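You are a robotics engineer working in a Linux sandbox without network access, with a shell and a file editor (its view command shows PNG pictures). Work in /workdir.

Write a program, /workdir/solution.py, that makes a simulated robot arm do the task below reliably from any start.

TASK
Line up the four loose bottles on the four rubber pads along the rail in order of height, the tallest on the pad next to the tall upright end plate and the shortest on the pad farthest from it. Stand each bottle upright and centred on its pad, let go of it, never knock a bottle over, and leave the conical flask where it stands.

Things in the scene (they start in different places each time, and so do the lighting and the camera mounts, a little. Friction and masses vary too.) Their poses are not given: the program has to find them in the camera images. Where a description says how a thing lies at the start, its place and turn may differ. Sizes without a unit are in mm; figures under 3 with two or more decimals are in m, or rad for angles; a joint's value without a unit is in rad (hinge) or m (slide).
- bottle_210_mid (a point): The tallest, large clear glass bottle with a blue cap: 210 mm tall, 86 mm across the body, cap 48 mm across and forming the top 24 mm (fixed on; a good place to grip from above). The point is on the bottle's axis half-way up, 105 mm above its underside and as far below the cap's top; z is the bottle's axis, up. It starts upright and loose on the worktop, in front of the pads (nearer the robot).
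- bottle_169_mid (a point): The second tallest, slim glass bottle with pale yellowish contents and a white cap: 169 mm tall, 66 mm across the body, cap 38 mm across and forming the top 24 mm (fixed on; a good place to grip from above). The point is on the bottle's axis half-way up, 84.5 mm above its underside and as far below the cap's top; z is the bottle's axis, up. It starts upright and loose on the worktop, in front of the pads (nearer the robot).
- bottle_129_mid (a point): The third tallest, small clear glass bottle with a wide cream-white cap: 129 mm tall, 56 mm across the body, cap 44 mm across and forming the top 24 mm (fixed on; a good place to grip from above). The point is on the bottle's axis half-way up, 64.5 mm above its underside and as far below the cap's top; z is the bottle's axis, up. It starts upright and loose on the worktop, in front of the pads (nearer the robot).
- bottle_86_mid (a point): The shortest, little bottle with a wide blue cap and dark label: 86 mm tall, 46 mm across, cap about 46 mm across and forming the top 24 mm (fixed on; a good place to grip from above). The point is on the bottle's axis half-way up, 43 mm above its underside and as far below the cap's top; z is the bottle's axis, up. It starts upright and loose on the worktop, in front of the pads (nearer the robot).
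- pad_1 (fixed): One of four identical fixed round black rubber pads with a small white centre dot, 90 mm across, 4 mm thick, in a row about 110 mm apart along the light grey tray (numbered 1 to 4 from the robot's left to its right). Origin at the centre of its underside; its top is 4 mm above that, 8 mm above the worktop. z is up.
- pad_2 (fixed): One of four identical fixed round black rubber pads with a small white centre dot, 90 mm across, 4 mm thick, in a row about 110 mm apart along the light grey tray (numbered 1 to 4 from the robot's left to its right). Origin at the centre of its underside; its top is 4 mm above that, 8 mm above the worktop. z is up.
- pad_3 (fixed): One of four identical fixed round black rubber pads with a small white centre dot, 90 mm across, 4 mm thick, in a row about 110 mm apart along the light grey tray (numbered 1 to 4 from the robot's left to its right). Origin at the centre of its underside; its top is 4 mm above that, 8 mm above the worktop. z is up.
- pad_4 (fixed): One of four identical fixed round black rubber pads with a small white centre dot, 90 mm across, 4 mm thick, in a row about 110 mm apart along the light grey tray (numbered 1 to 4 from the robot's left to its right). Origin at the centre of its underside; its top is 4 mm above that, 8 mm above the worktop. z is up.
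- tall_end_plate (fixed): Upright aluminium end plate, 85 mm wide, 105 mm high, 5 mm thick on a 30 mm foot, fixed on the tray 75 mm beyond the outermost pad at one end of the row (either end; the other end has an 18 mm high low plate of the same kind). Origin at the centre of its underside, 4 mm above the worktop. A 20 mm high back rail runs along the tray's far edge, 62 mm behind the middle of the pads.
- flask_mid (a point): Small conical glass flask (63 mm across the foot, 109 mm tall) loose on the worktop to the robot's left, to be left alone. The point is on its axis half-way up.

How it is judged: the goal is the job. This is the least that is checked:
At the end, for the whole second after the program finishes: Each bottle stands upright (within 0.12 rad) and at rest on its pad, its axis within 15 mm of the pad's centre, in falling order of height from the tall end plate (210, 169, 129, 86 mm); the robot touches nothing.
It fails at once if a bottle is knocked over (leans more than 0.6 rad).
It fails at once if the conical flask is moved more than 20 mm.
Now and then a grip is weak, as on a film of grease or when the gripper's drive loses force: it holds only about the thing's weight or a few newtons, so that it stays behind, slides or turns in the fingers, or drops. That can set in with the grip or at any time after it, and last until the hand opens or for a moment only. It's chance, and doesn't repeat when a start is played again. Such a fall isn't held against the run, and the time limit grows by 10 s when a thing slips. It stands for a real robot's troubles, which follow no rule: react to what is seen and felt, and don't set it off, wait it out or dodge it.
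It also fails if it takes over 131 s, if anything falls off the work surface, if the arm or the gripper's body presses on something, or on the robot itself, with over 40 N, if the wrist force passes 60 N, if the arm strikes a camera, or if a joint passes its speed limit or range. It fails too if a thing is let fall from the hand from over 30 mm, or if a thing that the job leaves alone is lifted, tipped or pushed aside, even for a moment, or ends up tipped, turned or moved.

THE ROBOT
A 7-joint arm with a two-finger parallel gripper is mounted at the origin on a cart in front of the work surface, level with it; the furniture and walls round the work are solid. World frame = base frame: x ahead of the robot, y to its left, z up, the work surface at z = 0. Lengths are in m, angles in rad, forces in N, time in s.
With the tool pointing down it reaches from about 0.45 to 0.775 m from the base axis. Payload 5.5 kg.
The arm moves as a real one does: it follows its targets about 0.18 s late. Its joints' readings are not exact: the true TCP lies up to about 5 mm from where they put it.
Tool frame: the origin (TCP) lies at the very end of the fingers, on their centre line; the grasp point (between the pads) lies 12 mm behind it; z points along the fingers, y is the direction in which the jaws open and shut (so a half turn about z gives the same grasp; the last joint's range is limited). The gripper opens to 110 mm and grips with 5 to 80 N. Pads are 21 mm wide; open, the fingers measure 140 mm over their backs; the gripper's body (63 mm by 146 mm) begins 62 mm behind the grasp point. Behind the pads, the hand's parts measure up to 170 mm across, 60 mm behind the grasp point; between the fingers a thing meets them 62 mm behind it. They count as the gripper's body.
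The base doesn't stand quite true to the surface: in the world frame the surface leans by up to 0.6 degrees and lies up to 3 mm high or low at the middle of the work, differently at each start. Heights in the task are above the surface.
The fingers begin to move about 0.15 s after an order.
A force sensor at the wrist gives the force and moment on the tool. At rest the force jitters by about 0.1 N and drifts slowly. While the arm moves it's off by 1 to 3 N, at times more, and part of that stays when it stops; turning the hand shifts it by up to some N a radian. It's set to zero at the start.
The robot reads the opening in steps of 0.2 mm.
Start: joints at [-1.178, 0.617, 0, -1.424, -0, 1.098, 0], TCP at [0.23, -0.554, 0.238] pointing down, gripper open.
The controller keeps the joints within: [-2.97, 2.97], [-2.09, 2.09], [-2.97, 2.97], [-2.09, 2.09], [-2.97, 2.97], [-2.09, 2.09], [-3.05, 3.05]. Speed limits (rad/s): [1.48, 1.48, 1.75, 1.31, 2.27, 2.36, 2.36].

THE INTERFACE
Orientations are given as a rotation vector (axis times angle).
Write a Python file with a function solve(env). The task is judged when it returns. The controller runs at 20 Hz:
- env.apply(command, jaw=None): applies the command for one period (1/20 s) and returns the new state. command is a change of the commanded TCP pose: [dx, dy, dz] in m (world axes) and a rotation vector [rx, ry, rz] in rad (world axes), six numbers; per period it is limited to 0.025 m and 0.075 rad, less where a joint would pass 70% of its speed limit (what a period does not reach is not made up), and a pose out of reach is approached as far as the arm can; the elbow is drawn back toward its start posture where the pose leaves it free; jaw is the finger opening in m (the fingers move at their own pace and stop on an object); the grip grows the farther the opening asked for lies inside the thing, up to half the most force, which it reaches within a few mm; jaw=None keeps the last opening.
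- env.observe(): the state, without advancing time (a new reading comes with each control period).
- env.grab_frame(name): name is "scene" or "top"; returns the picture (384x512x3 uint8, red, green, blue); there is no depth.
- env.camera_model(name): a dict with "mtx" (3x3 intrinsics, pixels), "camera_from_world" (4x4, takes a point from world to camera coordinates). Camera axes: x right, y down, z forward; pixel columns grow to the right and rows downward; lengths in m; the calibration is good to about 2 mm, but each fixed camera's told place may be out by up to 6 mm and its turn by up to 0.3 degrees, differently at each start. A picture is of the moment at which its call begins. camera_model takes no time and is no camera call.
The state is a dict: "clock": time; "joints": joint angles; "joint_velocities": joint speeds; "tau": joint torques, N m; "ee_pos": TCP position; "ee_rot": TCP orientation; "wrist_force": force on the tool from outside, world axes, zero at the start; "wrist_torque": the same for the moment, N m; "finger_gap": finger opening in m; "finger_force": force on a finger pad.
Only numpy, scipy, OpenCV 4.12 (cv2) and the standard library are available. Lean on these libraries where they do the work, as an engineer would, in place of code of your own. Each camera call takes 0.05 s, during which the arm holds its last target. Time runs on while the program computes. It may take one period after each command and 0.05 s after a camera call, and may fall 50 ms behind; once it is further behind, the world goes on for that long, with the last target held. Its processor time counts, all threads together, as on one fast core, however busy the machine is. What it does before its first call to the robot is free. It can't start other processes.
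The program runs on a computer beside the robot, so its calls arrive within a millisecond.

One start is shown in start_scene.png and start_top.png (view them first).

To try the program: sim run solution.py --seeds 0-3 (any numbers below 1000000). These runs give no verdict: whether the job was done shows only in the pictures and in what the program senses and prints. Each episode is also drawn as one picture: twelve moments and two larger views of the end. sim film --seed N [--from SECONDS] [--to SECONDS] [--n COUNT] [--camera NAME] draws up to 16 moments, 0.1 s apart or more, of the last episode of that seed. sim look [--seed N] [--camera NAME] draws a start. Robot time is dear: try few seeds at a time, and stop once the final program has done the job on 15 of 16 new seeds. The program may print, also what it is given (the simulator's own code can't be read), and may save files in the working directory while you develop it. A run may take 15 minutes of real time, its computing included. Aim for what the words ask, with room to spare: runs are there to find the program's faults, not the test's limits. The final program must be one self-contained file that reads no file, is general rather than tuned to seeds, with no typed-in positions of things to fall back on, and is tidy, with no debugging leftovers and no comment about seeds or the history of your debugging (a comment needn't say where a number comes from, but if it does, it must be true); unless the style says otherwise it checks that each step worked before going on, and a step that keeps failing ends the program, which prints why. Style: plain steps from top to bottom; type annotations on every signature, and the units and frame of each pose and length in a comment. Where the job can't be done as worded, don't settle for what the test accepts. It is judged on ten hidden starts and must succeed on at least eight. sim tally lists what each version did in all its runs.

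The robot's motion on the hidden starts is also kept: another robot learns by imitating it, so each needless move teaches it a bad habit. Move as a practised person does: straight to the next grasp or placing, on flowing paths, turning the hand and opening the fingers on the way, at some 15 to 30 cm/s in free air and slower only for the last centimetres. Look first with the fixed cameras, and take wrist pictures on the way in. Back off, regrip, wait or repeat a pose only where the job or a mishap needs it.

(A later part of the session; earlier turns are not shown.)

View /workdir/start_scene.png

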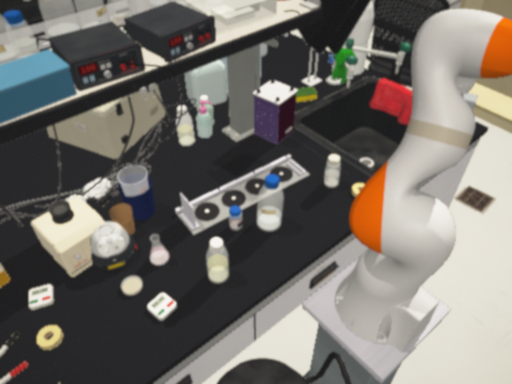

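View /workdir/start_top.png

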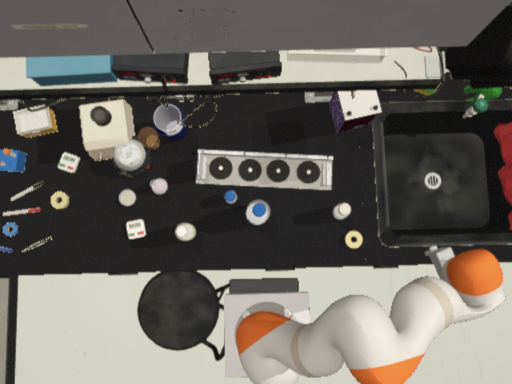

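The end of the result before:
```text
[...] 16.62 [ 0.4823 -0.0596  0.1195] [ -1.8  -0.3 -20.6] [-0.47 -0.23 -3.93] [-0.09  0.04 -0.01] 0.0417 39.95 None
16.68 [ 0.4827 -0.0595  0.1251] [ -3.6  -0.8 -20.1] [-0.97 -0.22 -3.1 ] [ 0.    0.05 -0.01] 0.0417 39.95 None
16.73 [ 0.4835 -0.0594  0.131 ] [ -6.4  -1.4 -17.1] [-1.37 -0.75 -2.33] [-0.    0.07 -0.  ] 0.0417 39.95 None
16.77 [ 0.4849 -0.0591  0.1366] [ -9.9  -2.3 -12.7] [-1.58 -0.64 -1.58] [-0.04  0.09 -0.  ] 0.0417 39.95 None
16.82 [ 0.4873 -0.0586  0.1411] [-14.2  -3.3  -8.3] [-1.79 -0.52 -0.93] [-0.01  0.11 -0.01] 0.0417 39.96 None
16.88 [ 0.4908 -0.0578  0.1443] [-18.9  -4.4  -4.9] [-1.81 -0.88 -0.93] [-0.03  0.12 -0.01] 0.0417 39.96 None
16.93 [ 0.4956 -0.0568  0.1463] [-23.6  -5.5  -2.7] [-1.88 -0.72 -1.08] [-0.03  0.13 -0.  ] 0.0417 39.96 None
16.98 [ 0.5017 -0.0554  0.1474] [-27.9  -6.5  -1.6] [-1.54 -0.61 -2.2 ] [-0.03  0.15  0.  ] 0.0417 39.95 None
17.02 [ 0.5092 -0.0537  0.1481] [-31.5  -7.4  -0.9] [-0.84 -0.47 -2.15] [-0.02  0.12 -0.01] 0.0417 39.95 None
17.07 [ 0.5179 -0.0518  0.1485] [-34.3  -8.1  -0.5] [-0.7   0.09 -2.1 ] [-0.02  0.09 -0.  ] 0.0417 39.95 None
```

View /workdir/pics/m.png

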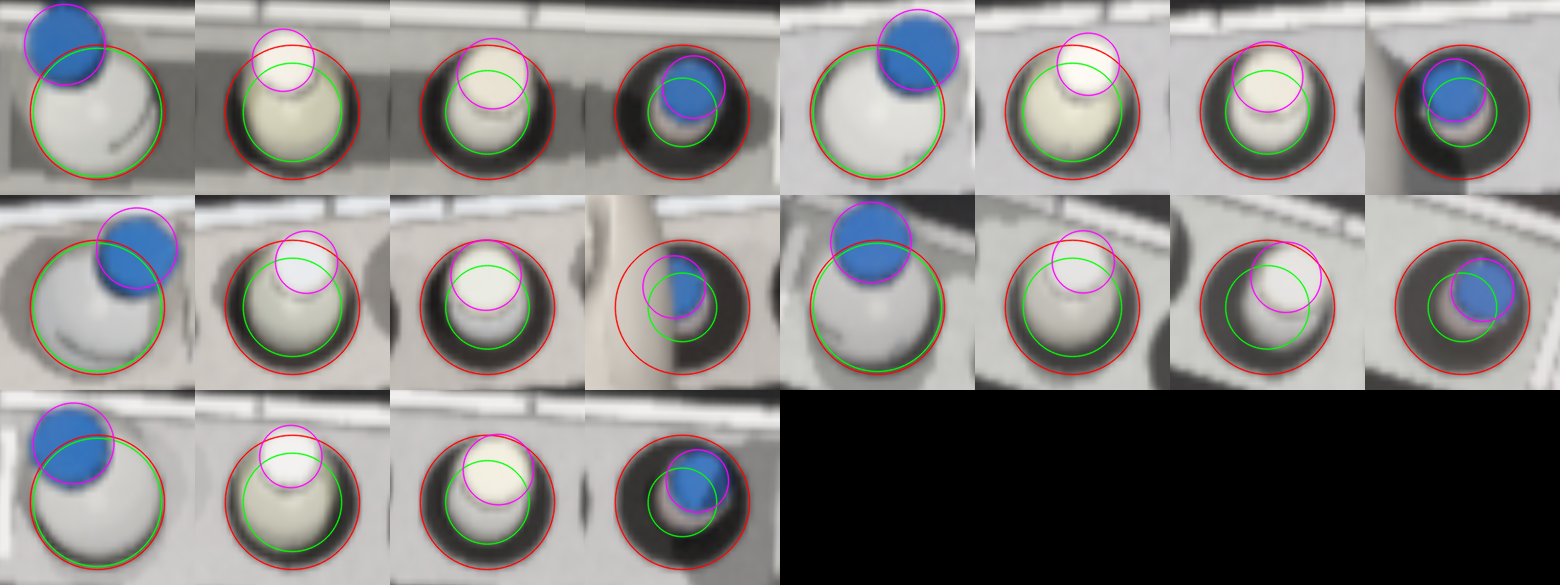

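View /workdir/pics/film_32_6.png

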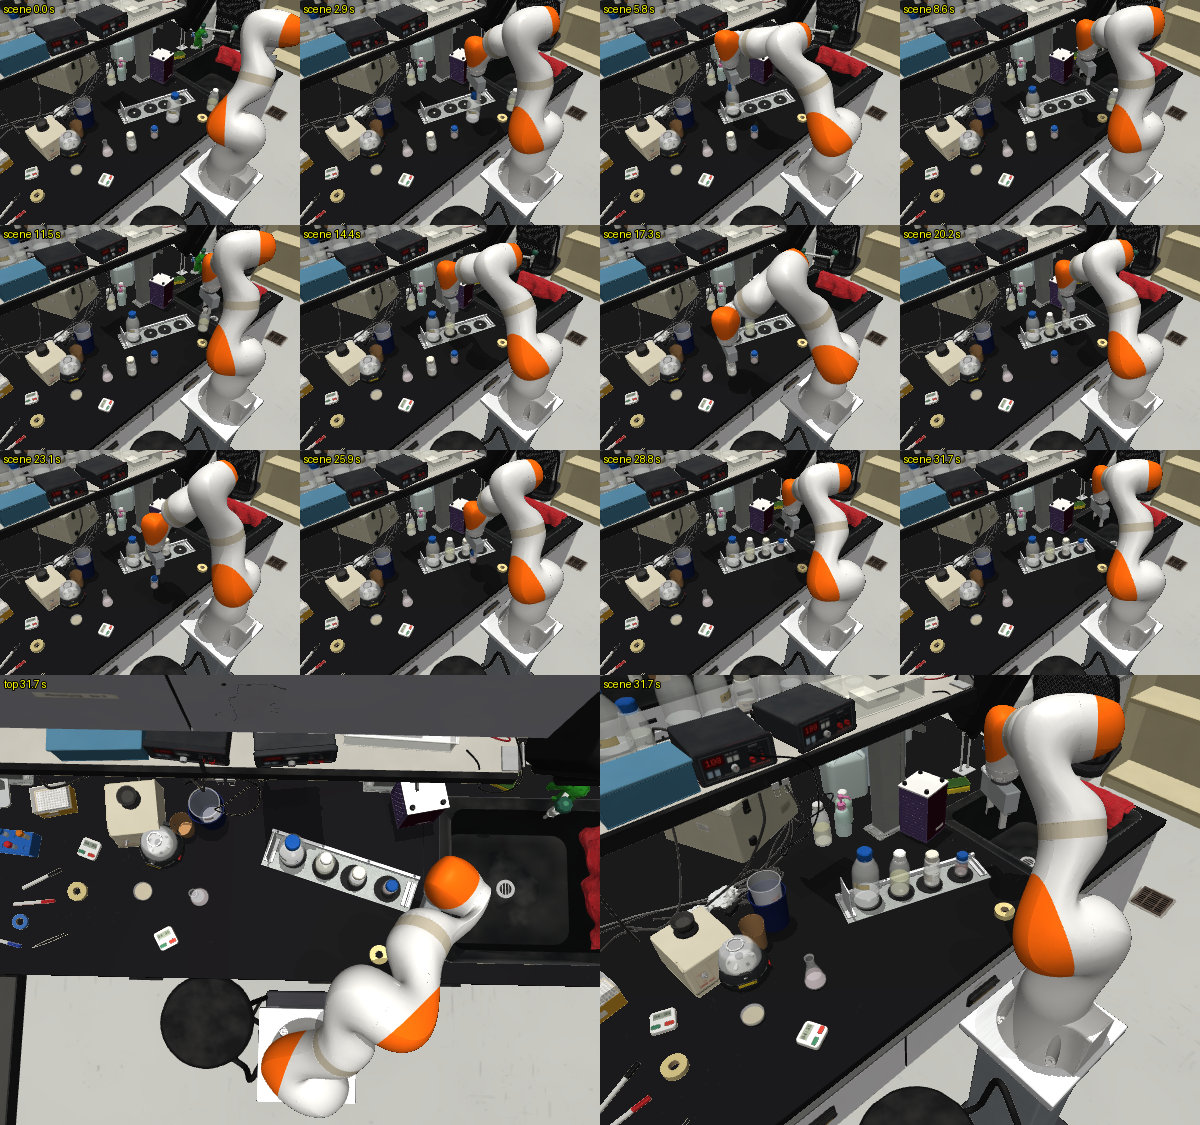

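```bash
cd /workdir; python3 - <<'E'
s=open('solution.py').read()
def rep(a,b):
    global s
    assert s.count(a)==1,a
    s=s.replace(a,b)
rep("MIN_SCORE, MIN_SCORE_ON_PAD = 0.52, 0.44  # least outline score to find a bottle, and to confirm it on its pad","MIN_SCORE, MIN_SCORE_NEARBY = 0.52, 0.42  # least outline score to find a bottle anywhere, and near its last place")
rep("radius: float, low: float, high: float) -> Array:\n","radius: float, low: float, high: float,\n               arc: float = np.pi) -> Array:\n")
rep("""above each of them.
""","""above each of them.
    Its rim is followed for arc (rad) either way from the side that faces the camera.
""")
rep("""    rim = np.linspace(0, 2 * np.pi, 24, endpoint=False) + np.pi / 24  # counted from the side facing the camera
    bearing, z = rim, np.where(np.cos(rim) > 0, low, high)
""","""    bearing = np.arange(-23, 24, 2) / 24 * arc
    z = np.where(np.cos(bearing) > 0, low, high)
""")
rep('''def free_places''','''def find_on_pad(top: View, bottle: Bottle, pad: Array) -> Array | None:
    """World [x, y] (m) of the bottle if it is seen standing on this pad, else None."""
    feet = at_height(pad + patch(0.020, 0.001), PAD_TOP)
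    scores = bottle_score(top, bottle, feet)
    if not bottle.blue_cap:  # a white cap hardly shows against the tray, but the foot does against the pad
        scores = (scores + edge_score(top, top.grey, feet, bottle.radius, 0.003, 0.003, arc=np.pi / 2)) / 2
    return feet[scores.argmax(), :2] if scores.max() >= MIN_SCORE_NEARBY else None


def free_places''')
rep("find_bottle([self.top], self.tray, bottle, pad + patch(0.016, 0.004), MIN_SCORE_ON_PAD)","find_on_pad(self.top, bottle, pad)")
rep("""        xy = find_bottle([self.top, self.scene], self.tray, bottle, places[np.linalg.norm(places - last, axis=1) < 0.12])
""","""        places = places[np.linalg.norm(places - last, axis=1) < 0.10]
        xy = find_bottle([self.top, self.scene], self.tray, bottle, places, MIN_SCORE_NEARBY)
""")
rep("0.115 ** 2","0.135 ** 2")
rep("arm.pose[2] + 0.07, arm.pose[3], 0.0]","arm.pose[2] + 0.07, *arm.pose[3:]]")
rep("np.arange(0.41, 0.62, 0.02)","np.arange(0.40, 0.61, 0.02)")
open('solution.py','w').write(s)
E
cat > t5.py <<'E'
import sys
from t1 import Env
from common import *
import solution as S
np.set_printoptions(precision=2,suppress=True,linewidth=200)
def sc(top,b,p):
    F=S.at_height(p+S.patch(.02,.001),.008);s=S.bottle_score(top,b,F)
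    if not b.blue_cap: s=(s+S.edge_score(top,top.grey,F,b.radius,.003,.003,np.pi/2))/2
    return s.max(),(F[s.argmax(),:2]-p)*1000
for f in sys.argv[1:]:
    L=pickle.load(open(f,'rb'));d={n+'_m':L['M'][n] for n in L['M']};d['top']=[L['pics'][0][2]];d['scene']=[L['pics'][1][2]]
    e=Env(d);top,s=S.View(e,'top'),S.View(e,'scene');tray=S.find_tray(top,s)
    emp=np.array([max(sc(top,b,p)[0] for p in tray.pads) for b in S.BOTTLES]);d['top']=[L['pics'][-2][2]];top.look()
    print(f[-10:],emp,*['%.2f %s'%sc(top,b,p) for b,p in zip(S.BOTTLES,tray.pads)])
E
python3 t5.py logs/*.pkl
cat > mc.py <<'E'
import sys,io,contextlib,time,collections
from common import *
import solution as S
from scipy.spatial.transform import Rotation as R
class V:
    def __init__(s,c): s.centre=np.array(c)
    def look(s): pass
class Env:
    def __init__(s): s.st=dict(D[0]['state']);s.st['wrist_force']=np.zeros(3);s.n=0
    def observe(s): return s.st
    def apply(s,c,jaw=None):
        assert np.linalg.norm(c[:3])<.025 and np.linalg.norm(c[3:])<.075,c
        s.st=dict(s.st,ee_pos=s.st['ee_pos']+c[:3],ee_rot=(R.from_rotvec(c[3:])*R.from_rotvec(s.st['ee_rot'])).as_rotvec(),finger_force=39.);s.n+=1
        if jaw is not None: s.st['finger_gap']=jaw
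        return s.st
def trial(seed):
    g=np.random.default_rng(seed)
    while 1:
        c=np.array([g.uniform(.57,.67),g.uniform(-.14,.05)]);a=g.uniform(-.32,.32)*g.choice([.4,1]);u=np.array([np.sin(a),np.cos(a)])
        pads=c+np.outer((np.arange(4)-1.5)*.11+g.uniform(-.006,.006,4),u)
        if pads[:,0].max()<.685 and pads[:,0].min()>.545 and pads[:,1].max()<.215: break
    tray=S.Tray(pads[::g.choice([1,-1])]);st={};fl=np.array([g.uniform(.52,.6),g.uniform(.37,.45)])
    for b in S.BOTTLES:
        while 1:
            p=np.array([g.uniform(.33,.55),g.uniform(-.37,.36)])
            if np.hypot(*p)>.415 and not tray.covers(p,b.radius+.008) and tray.behind(p)<-.06 and np.hypot(*(p-fl))>b.radius+.045 and all(np.hypot(*(p-q))>b.radius+o.radius+.015 for o,q in st.items()): st[b]=p;break
    j=S.Job.__new__(S.Job);j.tray=tray;j.standing=st;j.top=V([.3,.035,1.88]);j.scene=V([-.31,.72,1.14]);j.offset=np.zeros(2);e=Env();j.arm=S.Arm(e)
    j.fixtures=np.array([[*(tray.plate(k)+x*tray.back),.006,h] for k,h in((0,.109),(-1,.022)) for x in np.linspace(-.04,.04,6)]+[[*fl,.033,.109]])
    j.grip=lambda b:(j.arm.step(jaw=2*b.cap_radius),True)[1]
    worst=[1,1,0,0];ctx={};step=j.arm.step;lag=[j.arm.pose.copy()]*2
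    def st2(pose=None,jaw=None):
        step(pose,jaw);lag[0]=lag[0]+.42*(j.arm.pose-lag[0]);lag[1]=lag[1]+.65*(lag[0]-lag[1]);p=lag[1][None]
        parts=S.hand_parts(j.arm.gap,ctx.get('load'));posts=j.posts(but=ctx.get('b'))
        gp,lo,hi=S.part_layout(p,parts,posts);cl=np.maximum(gp,p[0,2]+lo-posts[:,3]).min()
        worst[0]=min(worst[0],cl);worst[1]=min(worst[1],S.overhead_room(p,parts,p[0,2])[0]);worst[2]=max(worst[2],S.overreach(p)[0]);worst[3]=max(worst[3],abs(p[0,4]))
    j.arm.step=st2;carry=j.carry;hi=[]
    def c2(b,goal):
        ctx['load']=b;r=carry(b,goal);ctx['load']=None;return r
    j.carry=c2
    try:
        with contextlib.redirect_stdout(io.StringIO()):
            for b,p in zip(S.BOTTLES,tray.pads): ctx['b']=b;j.put_on_pad(b,p)
            a=j.arm.pose.copy();j.stand_back([j.top],S.at_height(tray.pads,.008))
        hid=S.blocks_view(j.arm.pose[None],j.top.centre,S.at_height(tray.pads,.008))[0]
        return seed,'ok',*worst,e.n/20,np.hypot(*(a-j.arm.pose)[:2]),hid
    except (S.Failure,AssertionError,ValueError) as f: return seed,repr(f)+b.name+str(st[b].round(3))+str(tray.pads[[0,-1]].round(3).tolist())+str(j.arm.pose.round(2))
if __name__=='__main__':
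    import multiprocessing as mp
    r=mp.Pool(4).map(trial,range(400));ok=np.array([x[2:] for x in r if x[1]=='ok'],float)
    for x in r:
        if x[1]!='ok' or x[2]<.008 or x[3]<.006: print(x if x[1]!='ok' else (x[0],np.round(x[2:],3)))
    np.set_printoptions(precision=3,suppress=True);print(len(ok));print(np.percentile(ok,[0,2,50,98,100],axis=0))
E
OMP_NUM_THREADS=1 python3 mc.py
```

```text
363586.pkl [0.06 0.3  0.23 0.01] 0.61 [-1. -2.] 0.72 [-2. -3.] 0.74 [-2.  1.] 0.01 [ 13. -16.]
232198.pkl [0.06 0.3  0.23 0.01] 0.66 [ 3. -2.] 0.72 [-3. -4.] 0.72 [2. 1.] 0.79 [0. 0.]
710715.pkl [0.05 0.3  0.27 0.02] 0.77 [ 1. -6.] 0.78 [-1. -3.] 0.80 [-2.  2.] 0.01 [-5.  3.]
802328.pkl [0.07 0.22 0.18 0.04] 0.68 [ 3. -3.] 0.73 [0. 3.] 0.82 [-3. -2.] 0.85 [2. 1.]
906957.pkl [0.06 0.25 0.22 0.01] 0.06 [-20. -15.] 0.22 [ 20. -11.] 0.19 [20.  5.] 0.01 [ -3. -13.]
654519.pkl [0.06 0.3  0.23 0.01] 0.64 [ 2. -2.] 0.72 [-3. -3.] 0.72 [2. 0.] 0.79 [0. 0.]
263408.pkl [0.06 0.25 0.22 0.01] 0.63 [-3. -2.] 0.63 [ 2. -1.] 0.72 [-1.  0.] 0.44 [2. 1.]
299773.pkl [0.06 0.25 0.22 0.01] 0.62 [-1. -3.] 0.67 [1. 2.] 0.74 [-2. -2.] 0.85 [0. 2.]
866645.pkl [0.05 0.3  0.27 0.02] 0.77 [2. 0.] 0.78 [-1. -2.] 0.80 [ 0. -1.] 0.86 [0. 1.]
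359713.pkl [0.05 0.26 0.27 0.02] 0.58 [-3. -1.] 0.65 [-1. -4.] 0.73 [1. 2.] 0.16 [4. 6.]
837756.pkl [0.07 0.22 0.22 0.01] 0.66 [3. 0.] 0.56 [14.  1.] 0.64 [  1. -10.] 0.73 [ 1. -3.]
051369.pkl [0.05 0.26 0.25 0.01] 0.62 [0. 4.] 0.65 [0. 4.] 0.79 [0. 1.] 0.85 [ 1. -3.]
(0, array([-2.40e-02,  2.00e-02,  0.00e+00,  0.00e+00,  2.43e+01,  1.67e-01,
        0.00e+00]))
(1, array([-2.40e-02,  2.00e-02,  0.00e+00,  0.00e+00,  2.47e+01,  1.54e-01,
        0.00e+00]))
(2, array([-2.400e-02,  2.000e-02,  0.000e+00,  0.000e+00,  2.715e+01,
        1.680e-01,  0.000e+00]))
(3, array([-2.400e-02,  2.000e-02,  0.000e+00,  0.000e+00,  2.705e+01,
        1.220e-01,  0.000e+00]))
(4, array([-2.400e-02,  2.000e-02,  0.000e+00,  2.090e-01,  2.725e+01,
        1.430e-01,  0.000e+00]))
(5, "Failure('there is no clear route to [0.442 0.187 0.146]')86 mm bottle[0.652 0.173][[0.649, -0.157], [0.652, 0.173]][ 0.65  0.17  0.08 -0.1  -0.28]")
(6, array([-2.40e-02,  2.00e-02,  0.00e+00,  0.00e+00,  3.02e+01,  1.57e-01,
        0.00e+00]))
(7, "Failure('there is no clear route to [0.486 0.235 0.146]')86 mm bottle[0.662 0.197][[0.603, -0.134], [0.662, 0.197]][ 0.66  0.2   0.08 -0.44 -0.35]")
(8, array([-2.400e-02,  2.000e-02,  0.000e+00,  0.000e+00,  2.465e+01,
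        1.400e-01,  0.000e+00]))
(9, array([-2.40e-02,  2.00e-02,  0.00e+00,  1.05e-01,  2.79e+01,  1.50e-01,
        0.00e+00]))
(10, "Failure('there is no clear route to [0.439 0.24  0.146]')86 mm bottle[0.627 0.21 ][[0.599, -0.125], [0.627, 0.21]][ 0.63  0.21  0.08 -0.26 -0.28]")
(11, array([-2.40e-02,  2.00e-02,  0.00e+00,  0.00e+00,  2.63e+01,  1.54e-01,
        0.00e+00]))
(12, array([-2.40e-02,  2.00e-02,  0.00e+00,  0.00e+00,  2.70e+01,  1.64e-01,
        0.00e+00]))
(13, array([-2.40e-02,  2.00e-02,  0.00e+00,  0.00e+00,  2.66e+01,  1.51e-01,
        0.00e+00]))
(14, array([-2.40e-02,  2.00e-02,  0.00e+00,  1.05e-01,  2.44e+01,  1.55e-01,
        0.00e+00]))
(15, "Failure('there is no clear route to [0.439 0.136 0.146]')86 mm bottle[0.633 0.178][[0.646, -0.149], [0.633, 0.178]][ 0.63  0.18  0.08 -0.22 -0.21]")
(16, array([-2.40e-02,  2.00e-02,  0.00e+00,  0.00e+00,  2.42e+01,  1.59e-01,
        0.00e+00]))
(17, array([-2.40e-02,  2.00e-02,  0.00e+00,  0.00e+00,  2.80e+01,  1.78e-01,
        0.00e+00]))
(18, array([-2.400e-02,  1.900e-02,  0.000e+00,  0.000e+00,  2.535e+01,
        1.460e-01,  0.000e+00]))
(19, array([-2.400e-02,  2.000e-02,  0.000e+00,  0.000e+00,  2.785e+01,
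        2.020e-01,  0.000e+00]))
(20, array([-2.400e-02,  2.000e-02,  0.000e+00,  0.000e+00,  2.715e+01,
        1.400e-01,  0.000e+00]))
(21, array([-2.40e-02,  1.20e-02,  0.00e+00,  2.09e-01,  2.91e+01,  2.17e-01,
        0.00e+00]))
(22, array([-2.400e-02,  2.000e-02,  0.000e+00,  0.000e+00,  2.825e+01,
        1.480e-01,  0.000e+00]))
(23, array([-2.400e-02,  2.000e-02,  0.000e+00,  0.000e+00,  2.775e+01,
        1.660e-01,  0.000e+00]))
(24, array([-2.40e-02,  2.00e-02,  0.00e+00,  0.00e+00,  2.64e+01,  1.53e-01,
        0.00e+00]))
(25, array([-2.400e-02,  2.000e-02,  0.000e+00,  0.000e+00,  2.825e+01,
        1.670e-01,  0.000e+00]))
(26, array([-2.400e-02,  2.000e-02,  0.000e+00,  0.000e+00,  2.875e+01,
        1.640e-01,  0.000e+00]))
(27, array([-2.400e-02,  2.000e-02,  0.000e+00,  0.000e+00,  2.365e+01,
        1.640e-01,  0.000e+00]))
(28, array([-2.40e-02,  2.00e-02,  0.00e+00,  5.24e-01,  2.92e+01,  1.37e-01,
        0.00e+00]))
(29, array([-2.40e-02,  2.00e-02,  0.00e+00,  0.00e+00,  2.84e+01,  1.70e-01,
        0.00e+00]))
(30, array([-2.40e-02,  2.00e-02,  0.00e+00,  0.00e+00,  2.70e+01,  1.58e-01,
        0.00e+00]))
(31, array([-2.40e-02,  2.00e-02,  0.00e+00,  0.00e+00,  2.86e+01,  1.72e-01,
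        0.00e+00]))
(32, array([-2.400e-02,  2.000e-02,  0.000e+00,  0.000e+00,  2.925e+01,
        1.590e-01,  0.000e+00]))
(33, array([-2.40e-02,  1.90e-02,  0.00e+00,  1.05e-01,  2.48e+01,  1.87e-01,
        0.00e+00]))
(34, array([-2.400e-02,  2.000e-02,  0.000e+00,  0.000e+00,  2.675e+01,
        1.290e-01,  0.000e+00]))
(35, array([-2.40e-02,  2.00e-02,  0.00e+00,  0.00e+00,  2.80e+01,  1.48e-01,
        0.00e+00]))
(36, array([-2.40e-02,  2.00e-02,  0.00e+00,  0.00e+00,  2.86e+01,  1.55e-01,
        0.00e+00]))
(37, array([-2.400e-02,  2.000e-02,  0.000e+00,  0.000e+00,  2.855e+01,
        1.430e-01,  0.000e+00]))
(38, array([-2.40e-02,  2.00e-02,  0.00e+00,  0.00e+00,  2.43e+01,  1.44e-01,
        0.00e+00]))
(39, array([-2.40e-02,  2.00e-02,  0.00e+00,  0.00e+00,  2.78e+01,  1.52e-01,
        0.00e+00]))
(40, array([-2.400e-02,  1.300e-02,  0.000e+00,  2.090e-01,  2.725e+01,
        1.900e-01,  0.000e+00]))
(41, array([-2.40e-02,  2.00e-02,  0.00e+00,  2.09e-01,  2.71e+01,  1.77e-01,
        0.00e+00]))
(42, array([-2.40e-02,  2.00e-02,  0.00e+00,  1.05e-01,  2.74e+01,  1.49e-01,
        0.00e+00]))
(43, array([-2.40e-02,  2.00e-02,  0.00e+00,  2.09e-01,  2.90e+01,  1.61e-01,
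        0.00e+00]))
(44, array([-2.400e-02,  2.000e-02,  0.000e+00,  0.000e+00,  3.055e+01,
        1.500e-01,  0.000e+00]))
(45, array([-2.40e-02,  2.00e-02,  0.00e+00,  2.09e-01,  2.61e+01,  1.42e-01,
        0.00e+00]))
(46, array([-2.400e-02,  2.000e-02,  0.000e+00,  0.000e+00,  2.715e+01,
        1.830e-01,  0.000e+00]))
(47, "Failure('there is no clear route to [0.432 0.158 0.146]')86 mm bottle[0.643 0.172][[0.646, -0.156], [0.643, 0.172]][ 0.64  0.17  0.08 -0.08 -0.28]")
(48, array([-2.40e-02,  2.00e-02,  0.00e+00,  0.00e+00,  2.49e+01,  1.57e-01,
        0.00e+00]))
(49, array([-2.400e-02,  2.000e-02,  0.000e+00,  0.000e+00,  2.625e+01,
        1.490e-01,  0.000e+00]))
(50, array([-2.40e-02,  2.00e-02,  0.00e+00,  2.79e-01,  2.74e+01,  1.54e-01,
        0.00e+00]))
(51, array([-2.40e-02,  1.90e-02,  0.00e+00,  0.00e+00,  3.08e+01,  1.79e-01,
        0.00e+00]))
(52, array([-2.40e-02,  1.80e-02,  0.00e+00,  1.05e-01,  2.50e+01,  1.92e-01,
        0.00e+00]))
(53, array([-2.40e-02,  2.00e-02,  0.00e+00,  0.00e+00,  2.71e+01,  1.32e-01,
        0.00e+00]))
(54, array([-2.40e-02,  2.00e-02,  0.00e+00,  0.00e+00,  2.82e+01,  1.59e-01,
        0.00e+00]))
(55, "Failure('there is no clear route to [0.527 0.288 0.146]')86 mm bottle[0.623 0.193][[0.683, -0.137], [0.623, 0.193]][0.62 0.19 0.08 0.62 0.21]")
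(56, array([-2.400e-02,  2.000e-02,  0.000e+00,  0.000e+00,  2.705e+01,
        1.790e-01,  0.000e+00]))
(57, array([-2.40e-02,  2.00e-02,  0.00e+00,  2.09e-01,  2.64e+01,  2.13e-01,
        0.00e+00]))
(58, array([-2.40e-02,  2.00e-02,  0.00e+00,  0.00e+00,  2.70e+01,  1.42e-01,
        0.00e+00]))
(59, array([-2.400e-02,  2.000e-02,  0.000e+00,  0.000e+00,  2.765e+01,
        1.510e-01,  0.000e+00]))
(60, array([-2.40e-02,  2.00e-02,  0.00e+00,  0.00e+00,  2.55e+01,  1.60e-01,
        0.00e+00]))
(61, array([-2.40e-02,  2.00e-02,  0.00e+00,  2.09e-01,  2.88e+01,  1.44e-01,
        0.00e+00]))
(62, "Failure('there is no clear route to [0.54  0.261 0.146]')86 mm bottle[0.643 0.171][[0.619, -0.16], [0.643, 0.171]][0.64 0.17 0.08 0.8  0.28]")
(63, array([-2.400e-02,  2.000e-02,  0.000e+00,  1.050e-01,  2.635e+01,
        1.580e-01,  0.000e+00]))
(64, array([-2.40e-02,  2.00e-02,  0.00e+00,  2.09e-01,  2.54e+01,  2.18e-01,
        0.00e+00]))
(65, array([-2.40e-02,  2.00e-02,  0.00e+00,  0.00e+00,  2.65e+01,  1.67e-01,
        0.00e+00]))
(66, array([-2.400e-02,  2.000e-02,  0.000e+00,  2.790e-01,  2.845e+01,
        1.380e-01,  0.000e+00]))
(67, array([-2.400e-02,  2.000e-02,  0.000e+00,  0.000e+00,  2.505e+01,
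        1.660e-01,  0.000e+00]))
(68, array([-2.40e-02,  2.00e-02,  0.00e+00,  2.09e-01,  2.63e+01,  1.38e-01,
        0.00e+00]))
(69, array([-2.40e-02,  2.00e-02,  0.00e+00,  1.05e-01,  2.61e+01,  1.49e-01,
        0.00e+00]))
(70, array([-2.40e-02,  2.00e-02,  0.00e+00,  0.00e+00,  2.72e+01,  1.52e-01,
        0.00e+00]))
(71, array([-2.40e-02,  2.00e-02,  0.00e+00,  0.00e+00,  2.75e+01,  1.28e-01,
        0.00e+00]))
(72, array([-2.40e-02,  2.00e-02,  0.00e+00,  0.00e+00,  2.67e+01,  1.72e-01,
        0.00e+00]))
(73, array([-2.400e-02,  2.000e-02,  0.000e+00,  0.000e+00,  2.325e+01,
        1.590e-01,  0.000e+00]))
(74, array([-2.40e-02,  2.00e-02,  0.00e+00,  2.09e-01,  2.99e+01,  1.51e-01,
        0.00e+00]))
(75, array([-2.40e-02,  2.00e-02,  0.00e+00,  0.00e+00,  2.91e+01,  1.41e-01,
        0.00e+00]))
(76, array([-2.40e-02,  2.00e-02,  0.00e+00,  0.00e+00,  2.80e+01,  1.66e-01,
        0.00e+00]))
(77, array([-2.400e-02,  2.000e-02,  0.000e+00,  1.050e-01,  2.835e+01,
        1.910e-01,  0.000e+00]))
(78, array([-2.40e-02,  2.00e-02,  0.00e+00,  1.05e-01,  2.68e+01,  1.47e-01,
        0.00e+00]))
(79, array([-2.400e-02,  2.000e-02,  0.000e+00,  0.000e+00,  2.925e+01,
        1.770e-01,  0.000e+00]))
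(80, array([-2.40e-02,  2.00e-02,  0.00e+00,  0.00e+00,  2.55e+01,  1.72e-01,
        0.00e+00]))
(81, array([-2.400e-02,  2.000e-02,  0.000e+00,  0.000e+00,  2.675e+01,
        1.540e-01,  0.000e+00]))
(82, array([-2.40e-02,  2.00e-02,  0.00e+00,  0.00e+00,  2.78e+01,  1.78e-01,
        0.00e+00]))
(83, array([-2.40e-02,  2.00e-02,  0.00e+00,  0.00e+00,  2.81e+01,  1.78e-01,
        0.00e+00]))
(84, array([-2.40e-02,  1.10e-02,  0.00e+00,  2.79e-01,  2.72e+01,  1.47e-01,
        0.00e+00]))
(85, array([-2.40e-02,  2.00e-02,  0.00e+00,  0.00e+00,  2.71e+01,  1.66e-01,
        0.00e+00]))
(86, array([-2.40e-02,  2.00e-02,  0.00e+00,  0.00e+00,  2.76e+01,  1.68e-01,
        0.00e+00]))
(87, array([-2.40e-02,  2.00e-02,  0.00e+00,  0.00e+00,  2.49e+01,  1.65e-01,
        0.00e+00]))
(88, array([-2.40e-02,  2.00e-02,  0.00e+00,  1.05e-01,  2.59e+01,  1.26e-01,
        0.00e+00]))
(89, "Failure('there is no clear route to [0.512 0.314 0.146]')86 mm bottle[0.637 0.173][[0.618, -0.158], [0.637, 0.173]][ 0.64  0.17  0.08 -0.32 -0.21]")
(90, array([-2.40e-02,  2.00e-02,  0.00e+00,  1.05e-01,  2.96e+01,  1.82e-01,
        0.00e+00]))
(91, "Failure('there is no clear route to [0.527 0.288 0.146]')86 mm bottle[0.633 0.199][[0.566, -0.125], [0.633, 0.199]][0.63 0.2  0.08 0.32 0.35]")
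(92, array([-2.400e-02,  2.000e-02,  0.000e+00,  0.000e+00,  2.655e+01,
        1.830e-01,  0.000e+00]))
(93, array([-2.40e-02,  1.00e-03,  0.00e+00,  2.09e-01,  2.66e+01,  2.13e-01,
        0.00e+00]))
(94, array([-2.400e-02,  2.000e-02,  0.000e+00,  1.050e-01,  2.625e+01,
        1.850e-01,  0.000e+00]))
(95, array([-2.40e-02,  2.00e-02,  0.00e+00,  2.09e-01,  2.80e+01,  1.98e-01,
        0.00e+00]))
(96, "Failure('there is no clear route to [0.442 0.187 0.146]')86 mm bottle[0.648 0.17 ][[0.638, -0.165], [0.648, 0.17]][ 0.65  0.17  0.08 -0.12 -0.28]")
(97, array([-2.400e-02,  2.000e-02,  0.000e+00,  1.050e-01,  2.705e+01,
        1.510e-01,  0.000e+00]))
(98, "Failure('there is no clear route to [0.54  0.261 0.146]')86 mm bottle[0.647 0.18 ][[0.683, -0.147], [0.647, 0.18]][0.65 0.18 0.08 0.46 0.44]")
(99, array([-2.400e-02,  2.000e-02,  0.000e+00,  1.050e-01,  2.675e+01,
        1.580e-01,  0.000e+00]))
(100, "Failure('there is no clear route to [0.512 0.314 0.146]')86 mm bottle[0.644 0.143][[0.662, -0.186], [0.644, 0.143]][ 0.64  0.14  0.08  0.05 -0.21]")
(101, array([-2.400e-02,  2.000e-02,  0.000e+00,  1.050e-01,  2.845e+01,
        1.590e-01,  0.000e+00]))
(102, array([-2.400e-02,  2.000e-02,  0.000e+00,  0.000e+00,  2.655e+01,
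        1.680e-01,  0.000e+00]))
(103, array([-2.40e-02,  2.00e-02,  0.00e+00,  0.00e+00,  2.80e+01,  1.62e-01,
        0.00e+00]))
(104, "Failure('there is no clear route to [0.439 0.136 0.146]')86 mm bottle[0.642 0.155][[0.666, -0.175], [0.642, 0.155]][ 0.64  0.16  0.08 -0.1  -0.21]")
(105, array([-2.40e-02,  2.00e-02,  0.00e+00,  1.05e-01,  2.40e+01,  1.73e-01,
        0.00e+00]))
(106, array([-2.400e-02,  2.000e-02,  0.000e+00,  0.000e+00,  2.655e+01,
        1.550e-01,  0.000e+00]))
(107, array([-2.400e-02,  2.000e-02,  0.000e+00,  1.050e-01,  3.035e+01,
        1.580e-01,  0.000e+00]))
(108, "Failure('there is no clear route to [0.512 0.314 0.146]')86 mm bottle[0.639 0.149][[0.672, -0.187], [0.639, 0.149]][ 0.64  0.15  0.08  0.1  -0.21]")
(109, "Failure('there is no clear route to [0.432 0.209 0.146]')86 mm bottle[0.635 0.185][[0.614, -0.144], [0.635, 0.185]][ 0.63  0.18  0.08 -0.15 -0.28]")
(110, array([-2.40e-02,  2.00e-02,  0.00e+00,  0.00e+00,  2.64e+01,  1.42e-01,
        0.00e+00]))
(111, array([-2.400e-02,  2.000e-02,  0.000e+00,  0.000e+00,  2.875e+01,
        1.420e-01,  0.000e+00]))
(112, array([-2.40e-02,  1.60e-02,  0.00e+00,  2.09e-01,  2.72e+01,  1.38e-01,
        0.00e+00]))
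(113, array([-2.400e-02,  2.000e-02,  0.000e+00,  0.000e+00,  2.845e+01,
        1.440e-01,  0.000e+00]))
(114, array([-2.40e-02,  2.00e-02,  0.00e+00,  0.00e+00,  2.71e+01,  1.63e-01,
        0.00e+00]))
(115, array([-2.40e-02,  2.00e-02,  0.00e+00,  2.09e-01,  2.64e+01,  1.44e-01,
        0.00e+00]))
(116, array([-2.400e-02,  2.000e-02,  0.000e+00,  0.000e+00,  2.595e+01,
        1.490e-01,  0.000e+00]))
(117, array([-2.400e-02,  1.900e-02,  0.000e+00,  0.000e+00,  2.925e+01,
        1.850e-01,  0.000e+00]))
(118, array([-2.40e-02,  2.00e-02,  0.00e+00,  1.05e-01,  2.71e+01,  1.56e-01,
        0.00e+00]))
(119, array([-2.40e-02,  1.80e-02,  0.00e+00,  2.09e-01,  2.71e+01,  1.42e-01,
        0.00e+00]))
(120, array([-2.400e-02,  2.000e-02,  0.000e+00,  0.000e+00,  2.805e+01,
        1.770e-01,  0.000e+00]))
(121, array([-2.400e-02,  2.000e-02,  0.000e+00,  1.050e-01,  2.575e+01,
        1.410e-01,  0.000e+00]))
(122, array([-2.400e-02,  2.000e-02,  0.000e+00,  0.000e+00,  2.455e+01,
        1.740e-01,  0.000e+00]))
(123, array([-2.400e-02,  2.000e-02,  0.000e+00,  0.000e+00,  2.445e+01,
        1.850e-01,  0.000e+00]))
(124, array([-2.40e-02,  1.50e-02,  0.00e+00,  2.79e-01,  2.61e+01,  1.40e-01,
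        0.00e+00]))
(125, array([-2.40e-02,  1.40e-02,  0.00e+00,  1.05e-01,  2.88e+01,  2.02e-01,
        0.00e+00]))
(126, array([-2.400e-02,  2.000e-02,  0.000e+00,  1.050e-01,  3.125e+01,
        1.560e-01,  0.000e+00]))
(127, array([-2.400e-02,  2.000e-02,  0.000e+00,  0.000e+00,  2.835e+01,
        1.540e-01,  0.000e+00]))
(128, array([-2.400e-02,  2.000e-02,  0.000e+00,  1.050e-01,  2.905e+01,
        2.000e-01,  0.000e+00]))
(129, array([-2.40e-02,  2.00e-02,  0.00e+00,  0.00e+00,  2.60e+01,  1.43e-01,
        0.00e+00]))
< truncated lines 258-513 >
...90e-02,  0.00e+00,  1.05e-01,  2.72e+01,  1.80e-01,
        0.00e+00]))
(262, array([-2.40e-02,  2.00e-02,  0.00e+00,  1.05e-01,  2.61e+01,  1.75e-01,
        0.00e+00]))
(263, array([-2.400e-02,  2.000e-02,  0.000e+00,  0.000e+00,  2.525e+01,
        1.650e-01,  0.000e+00]))
(264, array([-2.400e-02,  2.000e-02,  0.000e+00,  0.000e+00,  2.475e+01,
        1.500e-01,  0.000e+00]))
(265, array([-2.40e-02,  2.00e-02,  0.00e+00,  0.00e+00,  2.73e+01,  1.37e-01,
        0.00e+00]))
(266, array([-2.400e-02,  2.000e-02,  0.000e+00,  1.050e-01,  2.975e+01,
        1.890e-01,  0.000e+00]))
(267, array([-2.400e-02,  1.900e-02,  0.000e+00,  1.050e-01,  2.425e+01,
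        1.880e-01,  0.000e+00]))
(268, array([-2.400e-02,  2.000e-02,  0.000e+00,  2.090e-01,  2.845e+01,
        1.510e-01,  0.000e+00]))
(269, array([-2.40e-02,  2.00e-02,  0.00e+00,  0.00e+00,  2.67e+01,  1.42e-01,
        0.00e+00]))
(270, array([-2.40e-02,  2.00e-02,  0.00e+00,  1.05e-01,  2.57e+01,  1.63e-01,
        0.00e+00]))
(271, "Failure('there is no clear route to [0.54  0.261 0.146]')86 mm bottle[0.659 0.183][[0.637, -0.148], [0.659, 0.183]][0.66 0.18 0.08 0.89 0.35]")
(272, array([-2.40e-02,  2.00e-02,  0.00e+00,  0.00e+00,  2.49e+01,  1.42e-01,
        0.00e+00]))
(273, array([-2.40e-02,  1.90e-02,  0.00e+00,  0.00e+00,  2.69e+01,  1.52e-01,
        0.00e+00]))
(274, array([-2.40e-02,  2.00e-02,  0.00e+00,  0.00e+00,  2.82e+01,  1.66e-01,
        0.00e+00]))
(275, array([-2.40e-02,  2.00e-02,  0.00e+00,  0.00e+00,  2.47e+01,  1.55e-01,
        0.00e+00]))
(276, array([-2.40e-02,  2.00e-02,  0.00e+00,  0.00e+00,  2.59e+01,  1.83e-01,
        0.00e+00]))
(277, array([-2.400e-02,  2.000e-02,  0.000e+00,  0.000e+00,  2.485e+01,
        1.790e-01,  0.000e+00]))
(278, array([-2.40e-02,  2.00e-02,  0.00e+00,  0.00e+00,  2.75e+01,  1.78e-01,
        0.00e+00]))
(279, array([-2.400e-02,  2.000e-02,  0.000e+00,  0.000e+00,  2.615e+01,
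        1.390e-01,  0.000e+00]))
(280, array([-2.400e-02,  2.000e-02,  0.000e+00,  0.000e+00,  2.645e+01,
        1.790e-01,  0.000e+00]))
(281, array([-2.40e-02,  2.00e-02,  0.00e+00,  0.00e+00,  2.95e+01,  1.45e-01,
        0.00e+00]))
(282, array([-2.400e-02,  2.000e-02,  0.000e+00,  0.000e+00,  2.745e+01,
        1.530e-01,  0.000e+00]))
(283, array([-2.400e-02,  2.000e-02,  0.000e+00,  0.000e+00,  2.735e+01,
        1.740e-01,  0.000e+00]))
(284, array([-2.40e-02,  2.00e-02,  0.00e+00,  0.00e+00,  2.68e+01,  1.62e-01,
        0.00e+00]))
(285, array([-2.40e-02,  2.00e-02,  0.00e+00,  0.00e+00,  2.82e+01,  1.97e-01,
        0.00e+00]))
(286, array([-2.400e-02,  2.000e-02,  0.000e+00,  0.000e+00,  2.395e+01,
        1.590e-01,  0.000e+00]))
(287, array([-2.40e-02,  2.00e-02,  0.00e+00,  2.09e-01,  2.66e+01,  1.66e-01,
        0.00e+00]))
(288, array([-2.400e-02,  2.000e-02,  0.000e+00,  0.000e+00,  2.865e+01,
        1.830e-01,  0.000e+00]))
(289, array([-2.40e-02,  2.00e-02,  0.00e+00,  0.00e+00,  3.23e+01,  1.87e-01,
        0.00e+00]))
(290, array([-2.40e-02,  2.00e-02,  0.00e+00,  0.00e+00,  2.93e+01,  1.74e-01,
        0.00e+00]))
(291, array([-2.40e-02,  2.00e-02,  0.00e+00,  0.00e+00,  2.61e+01,  1.61e-01,
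        0.00e+00]))
(292, array([-2.40e-02,  2.00e-02,  0.00e+00,  2.09e-01,  2.53e+01,  1.57e-01,
        0.00e+00]))
(293, array([-2.40e-02,  8.00e-03,  0.00e+00,  2.09e-01,  2.59e+01,  1.88e-01,
        0.00e+00]))
(294, array([-2.400e-02,  2.000e-02,  0.000e+00,  1.050e-01,  2.655e+01,
        1.750e-01,  0.000e+00]))
(295, array([-2.400e-02,  2.000e-02,  0.000e+00,  0.000e+00,  2.405e+01,
        1.700e-01,  0.000e+00]))
(296, array([-2.40e-02,  2.00e-02,  0.00e+00,  1.05e-01,  2.42e+01,  1.95e-01,
        0.00e+00]))
(297, array([-2.40e-02,  2.00e-02,  0.00e+00,  0.00e+00,  2.43e+01,  1.68e-01,
        0.00e+00]))
(298, array([-2.400e-02,  2.000e-02,  0.000e+00,  1.050e-01,  2.635e+01,
        1.410e-01,  0.000e+00]))
(299, array([-2.400e-02,  2.000e-02,  0.000e+00,  0.000e+00,  2.705e+01,
        1.710e-01,  0.000e+00]))
(300, array([-2.400e-02,  1.400e-02,  0.000e+00,  1.050e-01,  2.845e+01,
        1.830e-01,  0.000e+00]))
(301, array([-2.40e-02,  2.00e-02,  0.00e+00,  0.00e+00,  2.60e+01,  1.43e-01,
        0.00e+00]))
(302, array([-2.400e-02,  2.000e-02,  0.000e+00,  0.000e+00,  2.745e+01,
        1.340e-01,  0.000e+00]))
(303, array([-2.400e-02,  2.000e-02,  0.000e+00,  0.000e+00,  2.315e+01,
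        1.660e-01,  0.000e+00]))
(304, array([-2.40e-02,  2.00e-02,  0.00e+00,  2.09e-01,  2.54e+01,  1.53e-01,
        0.00e+00]))
(305, array([-2.40e-02,  2.00e-02,  0.00e+00,  2.09e-01,  2.87e+01,  1.63e-01,
        0.00e+00]))
(306, array([-2.40e-02,  2.00e-02,  0.00e+00,  0.00e+00,  2.83e+01,  1.65e-01,
        0.00e+00]))
(307, array([-2.40e-02,  2.00e-02,  0.00e+00,  2.09e-01,  2.96e+01,  1.41e-01,
        0.00e+00]))
(308, array([-2.400e-02,  2.000e-02,  0.000e+00,  2.090e-01,  2.485e+01,
        1.570e-01,  0.000e+00]))
(309, array([-2.40e-02,  2.00e-02,  0.00e+00,  0.00e+00,  2.64e+01,  1.71e-01,
        0.00e+00]))
(310, array([-2.400e-02,  2.000e-02,  0.000e+00,  2.090e-01,  2.825e+01,
        1.540e-01,  0.000e+00]))
(311, array([-2.4e-02,  2.0e-02,  0.0e+00,  0.0e+00,  2.5e+01,  1.3e-01,
        0.0e+00]))
(312, array([-2.40e-02,  2.00e-02,  0.00e+00,  0.00e+00,  2.43e+01,  1.58e-01,
        0.00e+00]))
(313, array([-2.400e-02,  2.000e-02,  0.000e+00,  1.050e-01,  2.835e+01,
        1.920e-01,  0.000e+00]))
(314, array([-2.40e-02,  2.00e-02,  0.00e+00,  1.05e-01,  2.48e+01,  1.72e-01,
        0.00e+00]))
(315, array([-2.40e-02,  2.00e-02,  0.00e+00,  2.09e-01,  2.73e+01,  1.45e-01,
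        0.00e+00]))
(316, array([-2.40e-02,  2.00e-02,  0.00e+00,  2.09e-01,  2.65e+01,  1.42e-01,
        0.00e+00]))
(317, "Failure('there is no clear route to [0.534 0.226 0.146]')86 mm bottle[0.667 0.166][[0.65, -0.166], [0.667, 0.166]][0.67 0.17 0.08 1.08 0.35]")
(318, "Failure('there is no clear route to [ 0.432 -0.028  0.078]')86 mm bottle[ 0.432 -0.028][[0.647, -0.159], [0.685, 0.169]][ 0.67  0.07  0.12 -0.12  0.  ]")
(319, array([-2.400e-02,  2.000e-02,  0.000e+00,  0.000e+00,  2.575e+01,
        1.410e-01,  0.000e+00]))
(320, array([-2.40e-02,  2.00e-02,  0.00e+00,  1.05e-01,  3.05e+01,  1.95e-01,
        0.00e+00]))
(321, array([-2.40e-02,  2.00e-02,  0.00e+00,  2.09e-01,  2.75e+01,  1.61e-01,
        0.00e+00]))
(322, array([-2.40e-02,  2.00e-02,  0.00e+00,  0.00e+00,  2.73e+01,  1.54e-01,
        0.00e+00]))
(323, array([-2.40e-02,  2.00e-02,  0.00e+00,  2.09e-01,  2.58e+01,  1.37e-01,
        0.00e+00]))
(324, array([-2.40e-02,  2.00e-02,  0.00e+00,  0.00e+00,  2.90e+01,  1.63e-01,
        0.00e+00]))
(325, array([-2.400e-02,  2.000e-02,  0.000e+00,  0.000e+00,  2.595e+01,
        1.470e-01,  0.000e+00]))
(326, array([-2.40e-02,  2.00e-02,  0.00e+00,  0.00e+00,  2.64e+01,  1.47e-01,
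        0.00e+00]))
(327, array([-2.400e-02,  2.000e-02,  0.000e+00,  0.000e+00,  2.835e+01,
        1.620e-01,  0.000e+00]))
(328, array([-2.40e-02,  2.00e-02,  0.00e+00,  0.00e+00,  2.57e+01,  1.57e-01,
        0.00e+00]))
(329, array([-2.400e-02,  2.000e-02,  0.000e+00,  0.000e+00,  2.535e+01,
        1.400e-01,  0.000e+00]))
(330, array([-2.400e-02,  2.000e-02,  0.000e+00,  0.000e+00,  2.795e+01,
        1.470e-01,  0.000e+00]))
(331, array([-2.40e-02,  2.00e-02,  0.00e+00,  1.05e-01,  2.48e+01,  1.46e-01,
        0.00e+00]))
(332, array([-2.40e-02,  2.00e-02,  0.00e+00,  0.00e+00,  2.54e+01,  1.49e-01,
        0.00e+00]))
(333, "Failure('there is no clear route to [0.668 0.184 0.21 ]')210 mm bottle[0.403 0.257][[0.668, 0.184], [0.656, -0.141]][0.4  0.26 0.2  1.88 0.28]")
(334, array([-2.40e-02,  2.00e-02,  0.00e+00,  0.00e+00,  2.68e+01,  1.63e-01,
        0.00e+00]))
(335, array([-2.40e-02,  2.00e-02,  0.00e+00,  0.00e+00,  2.52e+01,  1.51e-01,
        0.00e+00]))
(336, array([-2.40e-02,  2.00e-02,  0.00e+00,  1.05e-01,  2.65e+01,  2.01e-01,
        0.00e+00]))
(337, array([-2.400e-02,  2.000e-02,  0.000e+00,  0.000e+00,  2.485e+01,
        1.420e-01,  0.000e+00]))
(338, array([-2.40e-02,  2.00e-02,  0.00e+00,  2.09e-01,  2.56e+01,  1.47e-01,
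        0.00e+00]))
(339, array([-2.400e-02,  2.000e-02,  0.000e+00,  2.790e-01,  2.445e+01,
        1.510e-01,  0.000e+00]))
(340, array([-2.400e-02,  2.000e-02,  0.000e+00,  2.090e-01,  2.545e+01,
        1.390e-01,  0.000e+00]))
(341, array([-2.40e-02,  2.00e-02,  0.00e+00,  1.05e-01,  2.62e+01,  1.55e-01,
        0.00e+00]))
(342, array([-2.40e-02,  2.00e-02,  0.00e+00,  0.00e+00,  2.71e+01,  1.70e-01,
        0.00e+00]))
(343, array([-2.40e-02,  2.00e-02,  0.00e+00,  0.00e+00,  2.82e+01,  1.85e-01,
        0.00e+00]))
(344, array([-2.40e-02,  2.00e-02,  0.00e+00,  1.05e-01,  2.80e+01,  2.02e-01,
        0.00e+00]))
(345, array([-2.400e-02,  2.000e-02,  0.000e+00,  1.050e-01,  2.365e+01,
        1.920e-01,  0.000e+00]))
(346, array([-2.40e-02,  2.00e-02,  0.00e+00,  0.00e+00,  2.40e+01,  1.65e-01,
        0.00e+00]))
(347, array([-2.400e-02,  1.900e-02,  0.000e+00,  1.050e-01,  2.785e+01,
        1.810e-01,  0.000e+00]))
(348, array([-2.400e-02,  2.000e-02,  0.000e+00,  0.000e+00,  2.485e+01,
        1.550e-01,  0.000e+00]))
(349, array([-2.400e-02,  2.000e-02,  0.000e+00,  1.050e-01,  2.685e+01,
        1.890e-01,  0.000e+00]))
(350, array([-2.40e-02,  2.00e-02,  0.00e+00,  1.05e-01,  2.70e+01,  1.61e-01,
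        0.00e+00]))
(351, array([-2.400e-02,  2.000e-02,  0.000e+00,  0.000e+00,  2.825e+01,
        1.680e-01,  0.000e+00]))
(352, array([-2.400e-02,  1.900e-02,  0.000e+00,  1.050e-01,  2.775e+01,
        1.370e-01,  0.000e+00]))
(353, array([-2.40e-02,  2.00e-02,  0.00e+00,  0.00e+00,  2.53e+01,  1.52e-01,
        0.00e+00]))
(354, array([-2.400e-02,  2.000e-02,  0.000e+00,  0.000e+00,  2.785e+01,
        1.730e-01,  0.000e+00]))
(355, array([-2.40e-02,  2.00e-02,  0.00e+00,  0.00e+00,  2.76e+01,  1.56e-01,
        0.00e+00]))
(356, array([-2.40e-02,  2.00e-02,  0.00e+00,  0.00e+00,  2.39e+01,  1.74e-01,
        0.00e+00]))
(357, array([-2.40e-02,  2.00e-02,  0.00e+00,  0.00e+00,  2.64e+01,  1.66e-01,
        0.00e+00]))
(358, array([-2.400e-02,  2.000e-02,  0.000e+00,  1.050e-01,  2.665e+01,
        1.570e-01,  0.000e+00]))
(359, array([-2.40e-02,  2.00e-02,  0.00e+00,  0.00e+00,  2.63e+01,  1.43e-01,
        0.00e+00]))
(360, "Failure('there is no room for the hand at [ 0.367 -0.32   0.202] or at [0.679 0.191 0.21 ]')210 mm bottle[ 0.367 -0.32 ][[0.679, 0.191], [0.646, -0.137]][ 0.23 -0.55  0.25  0.39  0.  ]")
(361, array([-2.40e-02,  2.00e-02,  0.00e+00,  0.00e+00,  2.66e+01,  1.51e-01,
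        0.00e+00]))
(362, array([-2.40e-02,  2.00e-02,  0.00e+00,  0.00e+00,  2.47e+01,  1.43e-01,
        0.00e+00]))
(363, 'AssertionError(array([-9.46054627e-03,  4.35689494e-03,  7.18668882e-05, -4.43686195e-02,\n       -1.27288738e-02,  5.95398654e-02]))86 mm bottle[0.487 0.182][[0.664, -0.127], [0.667, 0.203]][0.59 0.13 0.18 0.25 0.1 ]')
(364, array([-2.400e-02,  2.000e-02,  0.000e+00,  0.000e+00,  2.915e+01,
        1.660e-01,  0.000e+00]))
(365, "Failure('there is no clear route to [0.54  0.261 0.146]')86 mm bottle[0.659 0.165][[0.632, -0.157], [0.659, 0.165]][0.66 0.17 0.08 0.88 0.35]")
(366, array([-2.40e-02,  2.00e-02,  0.00e+00,  0.00e+00,  2.56e+01,  1.64e-01,
        0.00e+00]))
(367, array([-2.40e-02,  1.40e-02,  0.00e+00,  2.09e-01,  2.79e+01,  1.44e-01,
        0.00e+00]))
(368, array([-2.400e-02,  2.000e-02,  0.000e+00,  1.050e-01,  2.675e+01,
        1.470e-01,  0.000e+00]))
(369, array([-2.40e-02,  2.00e-02,  0.00e+00,  0.00e+00,  2.50e+01,  1.64e-01,
        0.00e+00]))
(370, array([-2.40e-02,  2.00e-02,  0.00e+00,  0.00e+00,  2.34e+01,  1.54e-01,
        0.00e+00]))
(371, array([-2.40e-02,  2.00e-02,  0.00e+00,  1.05e-01,  2.98e+01,  1.73e-01,
        0.00e+00]))
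(372, array([-2.40e-02,  2.00e-02,  0.00e+00,  0.00e+00,  2.73e+01,  1.69e-01,
        0.00e+00]))
(373, array([-2.40e-02,  2.00e-02,  0.00e+00,  1.05e-01,  2.61e+01,  1.47e-01,
        0.00e+00]))
(374, array([-2.400e-02,  2.000e-02,  0.000e+00,  0.000e+00,  2.435e+01,
        1.420e-01,  0.000e+00]))
(375, "Failure('there is no clear route to [0.54  0.261 0.146]')86 mm bottle[0.663 0.205][[0.663, -0.129], [0.663, 0.205]][0.66 0.2  0.08 0.61 0.44]")
(376, array([-2.40e-02,  2.00e-02,  0.00e+00,  0.00e+00,  2.48e+01,  1.51e-01,
        0.00e+00]))
(377, array([-2.400e-02,  2.000e-02,  0.000e+00,  0.000e+00,  2.605e+01,
        1.670e-01,  0.000e+00]))
(378, array([-2.40e-02,  2.00e-02,  0.00e+00,  0.00e+00,  3.00e+01,  1.63e-01,
        0.00e+00]))
(379, array([-2.40e-02,  2.00e-02,  0.00e+00,  1.05e-01,  2.34e+01,  1.76e-01,
        0.00e+00]))
(380, array([-2.40e-02,  2.00e-02,  0.00e+00,  0.00e+00,  2.62e+01,  1.47e-01,
        0.00e+00]))
(381, array([-2.40e-02,  9.00e-03,  0.00e+00,  2.79e-01,  3.00e+01,  1.40e-01,
        0.00e+00]))
(382, array([-2.40e-02,  2.00e-02,  0.00e+00,  0.00e+00,  2.62e+01,  1.31e-01,
        0.00e+00]))
(383, array([-2.40e-02,  2.00e-02,  0.00e+00,  0.00e+00,  2.49e+01,  1.34e-01,
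        0.00e+00]))
(384, array([-2.40e-02,  2.00e-02,  0.00e+00,  2.09e-01,  2.68e+01,  1.56e-01,
        0.00e+00]))
(385, array([-2.40e-02,  2.00e-02,  0.00e+00,  0.00e+00,  2.69e+01,  1.50e-01,
        0.00e+00]))
(386, array([-2.40e-02,  2.00e-02,  0.00e+00,  1.05e-01,  2.78e+01,  1.40e-01,
        0.00e+00]))
(387, array([-2.40e-02,  2.00e-02,  0.00e+00,  0.00e+00,  2.49e+01,  1.53e-01,
        0.00e+00]))
(388, array([-2.400e-02,  2.000e-02,  0.000e+00,  1.050e-01,  2.665e+01,
        1.590e-01,  0.000e+00]))
(389, array([-2.40e-02,  2.00e-02,  0.00e+00,  0.00e+00,  2.67e+01,  1.52e-01,
        0.00e+00]))
(390, "Failure('there is no clear route to [0.504 0.244 0.146]')86 mm bottle[0.643 0.198][[0.623, -0.133], [0.643, 0.198]][0.64 0.2  0.08 0.73 0.28]")
(391, array([-2.400e-02,  2.000e-02,  0.000e+00,  0.000e+00,  2.705e+01,
        1.360e-01,  0.000e+00]))
(392, array([-2.400e-02,  2.000e-02,  0.000e+00,  1.050e-01,  2.915e+01,
        1.870e-01,  0.000e+00]))
(393, array([-2.400e-02,  2.000e-02,  0.000e+00,  0.000e+00,  2.965e+01,
        1.830e-01,  0.000e+00]))
(394, array([-2.40e-02,  2.00e-02,  0.00e+00,  0.00e+00,  2.64e+01,  1.62e-01,
        0.00e+00]))
(395, array([-2.40e-02,  2.00e-02,  0.00e+00,  0.00e+00,  2.64e+01,  1.59e-01,
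        0.00e+00]))
(396, array([-2.400e-02,  2.000e-02,  0.000e+00,  0.000e+00,  2.645e+01,
        1.600e-01,  0.000e+00]))
(397, array([-2.400e-02,  6.000e-03,  0.000e+00,  2.090e-01,  2.855e+01,
        1.990e-01,  0.000e+00]))
(398, array([-2.400e-02,  2.000e-02,  0.000e+00,  1.050e-01,  2.585e+01,
        1.590e-01,  0.000e+00]))
(399, "Failure('there is no clear route to [0.512 0.314 0.146]')86 mm bottle[0.641 0.16 ][[0.635, -0.164], [0.641, 0.16]][ 0.64  0.16  0.08 -0.19 -0.21]")
368
[[-0.024  0.001  0.     0.    23.15   0.121  0.   ]
 [-0.024  0.012  0.     0.    23.667  0.129  0.   ]
 [-0.024  0.02   0.     0.    26.9    0.158  0.   ]
 [-0.024  0.02   0.     0.279 30.449  0.211  0.   ]
 [-0.024  0.02   0.001  0.524 32.3    0.218  0.   ]]
```

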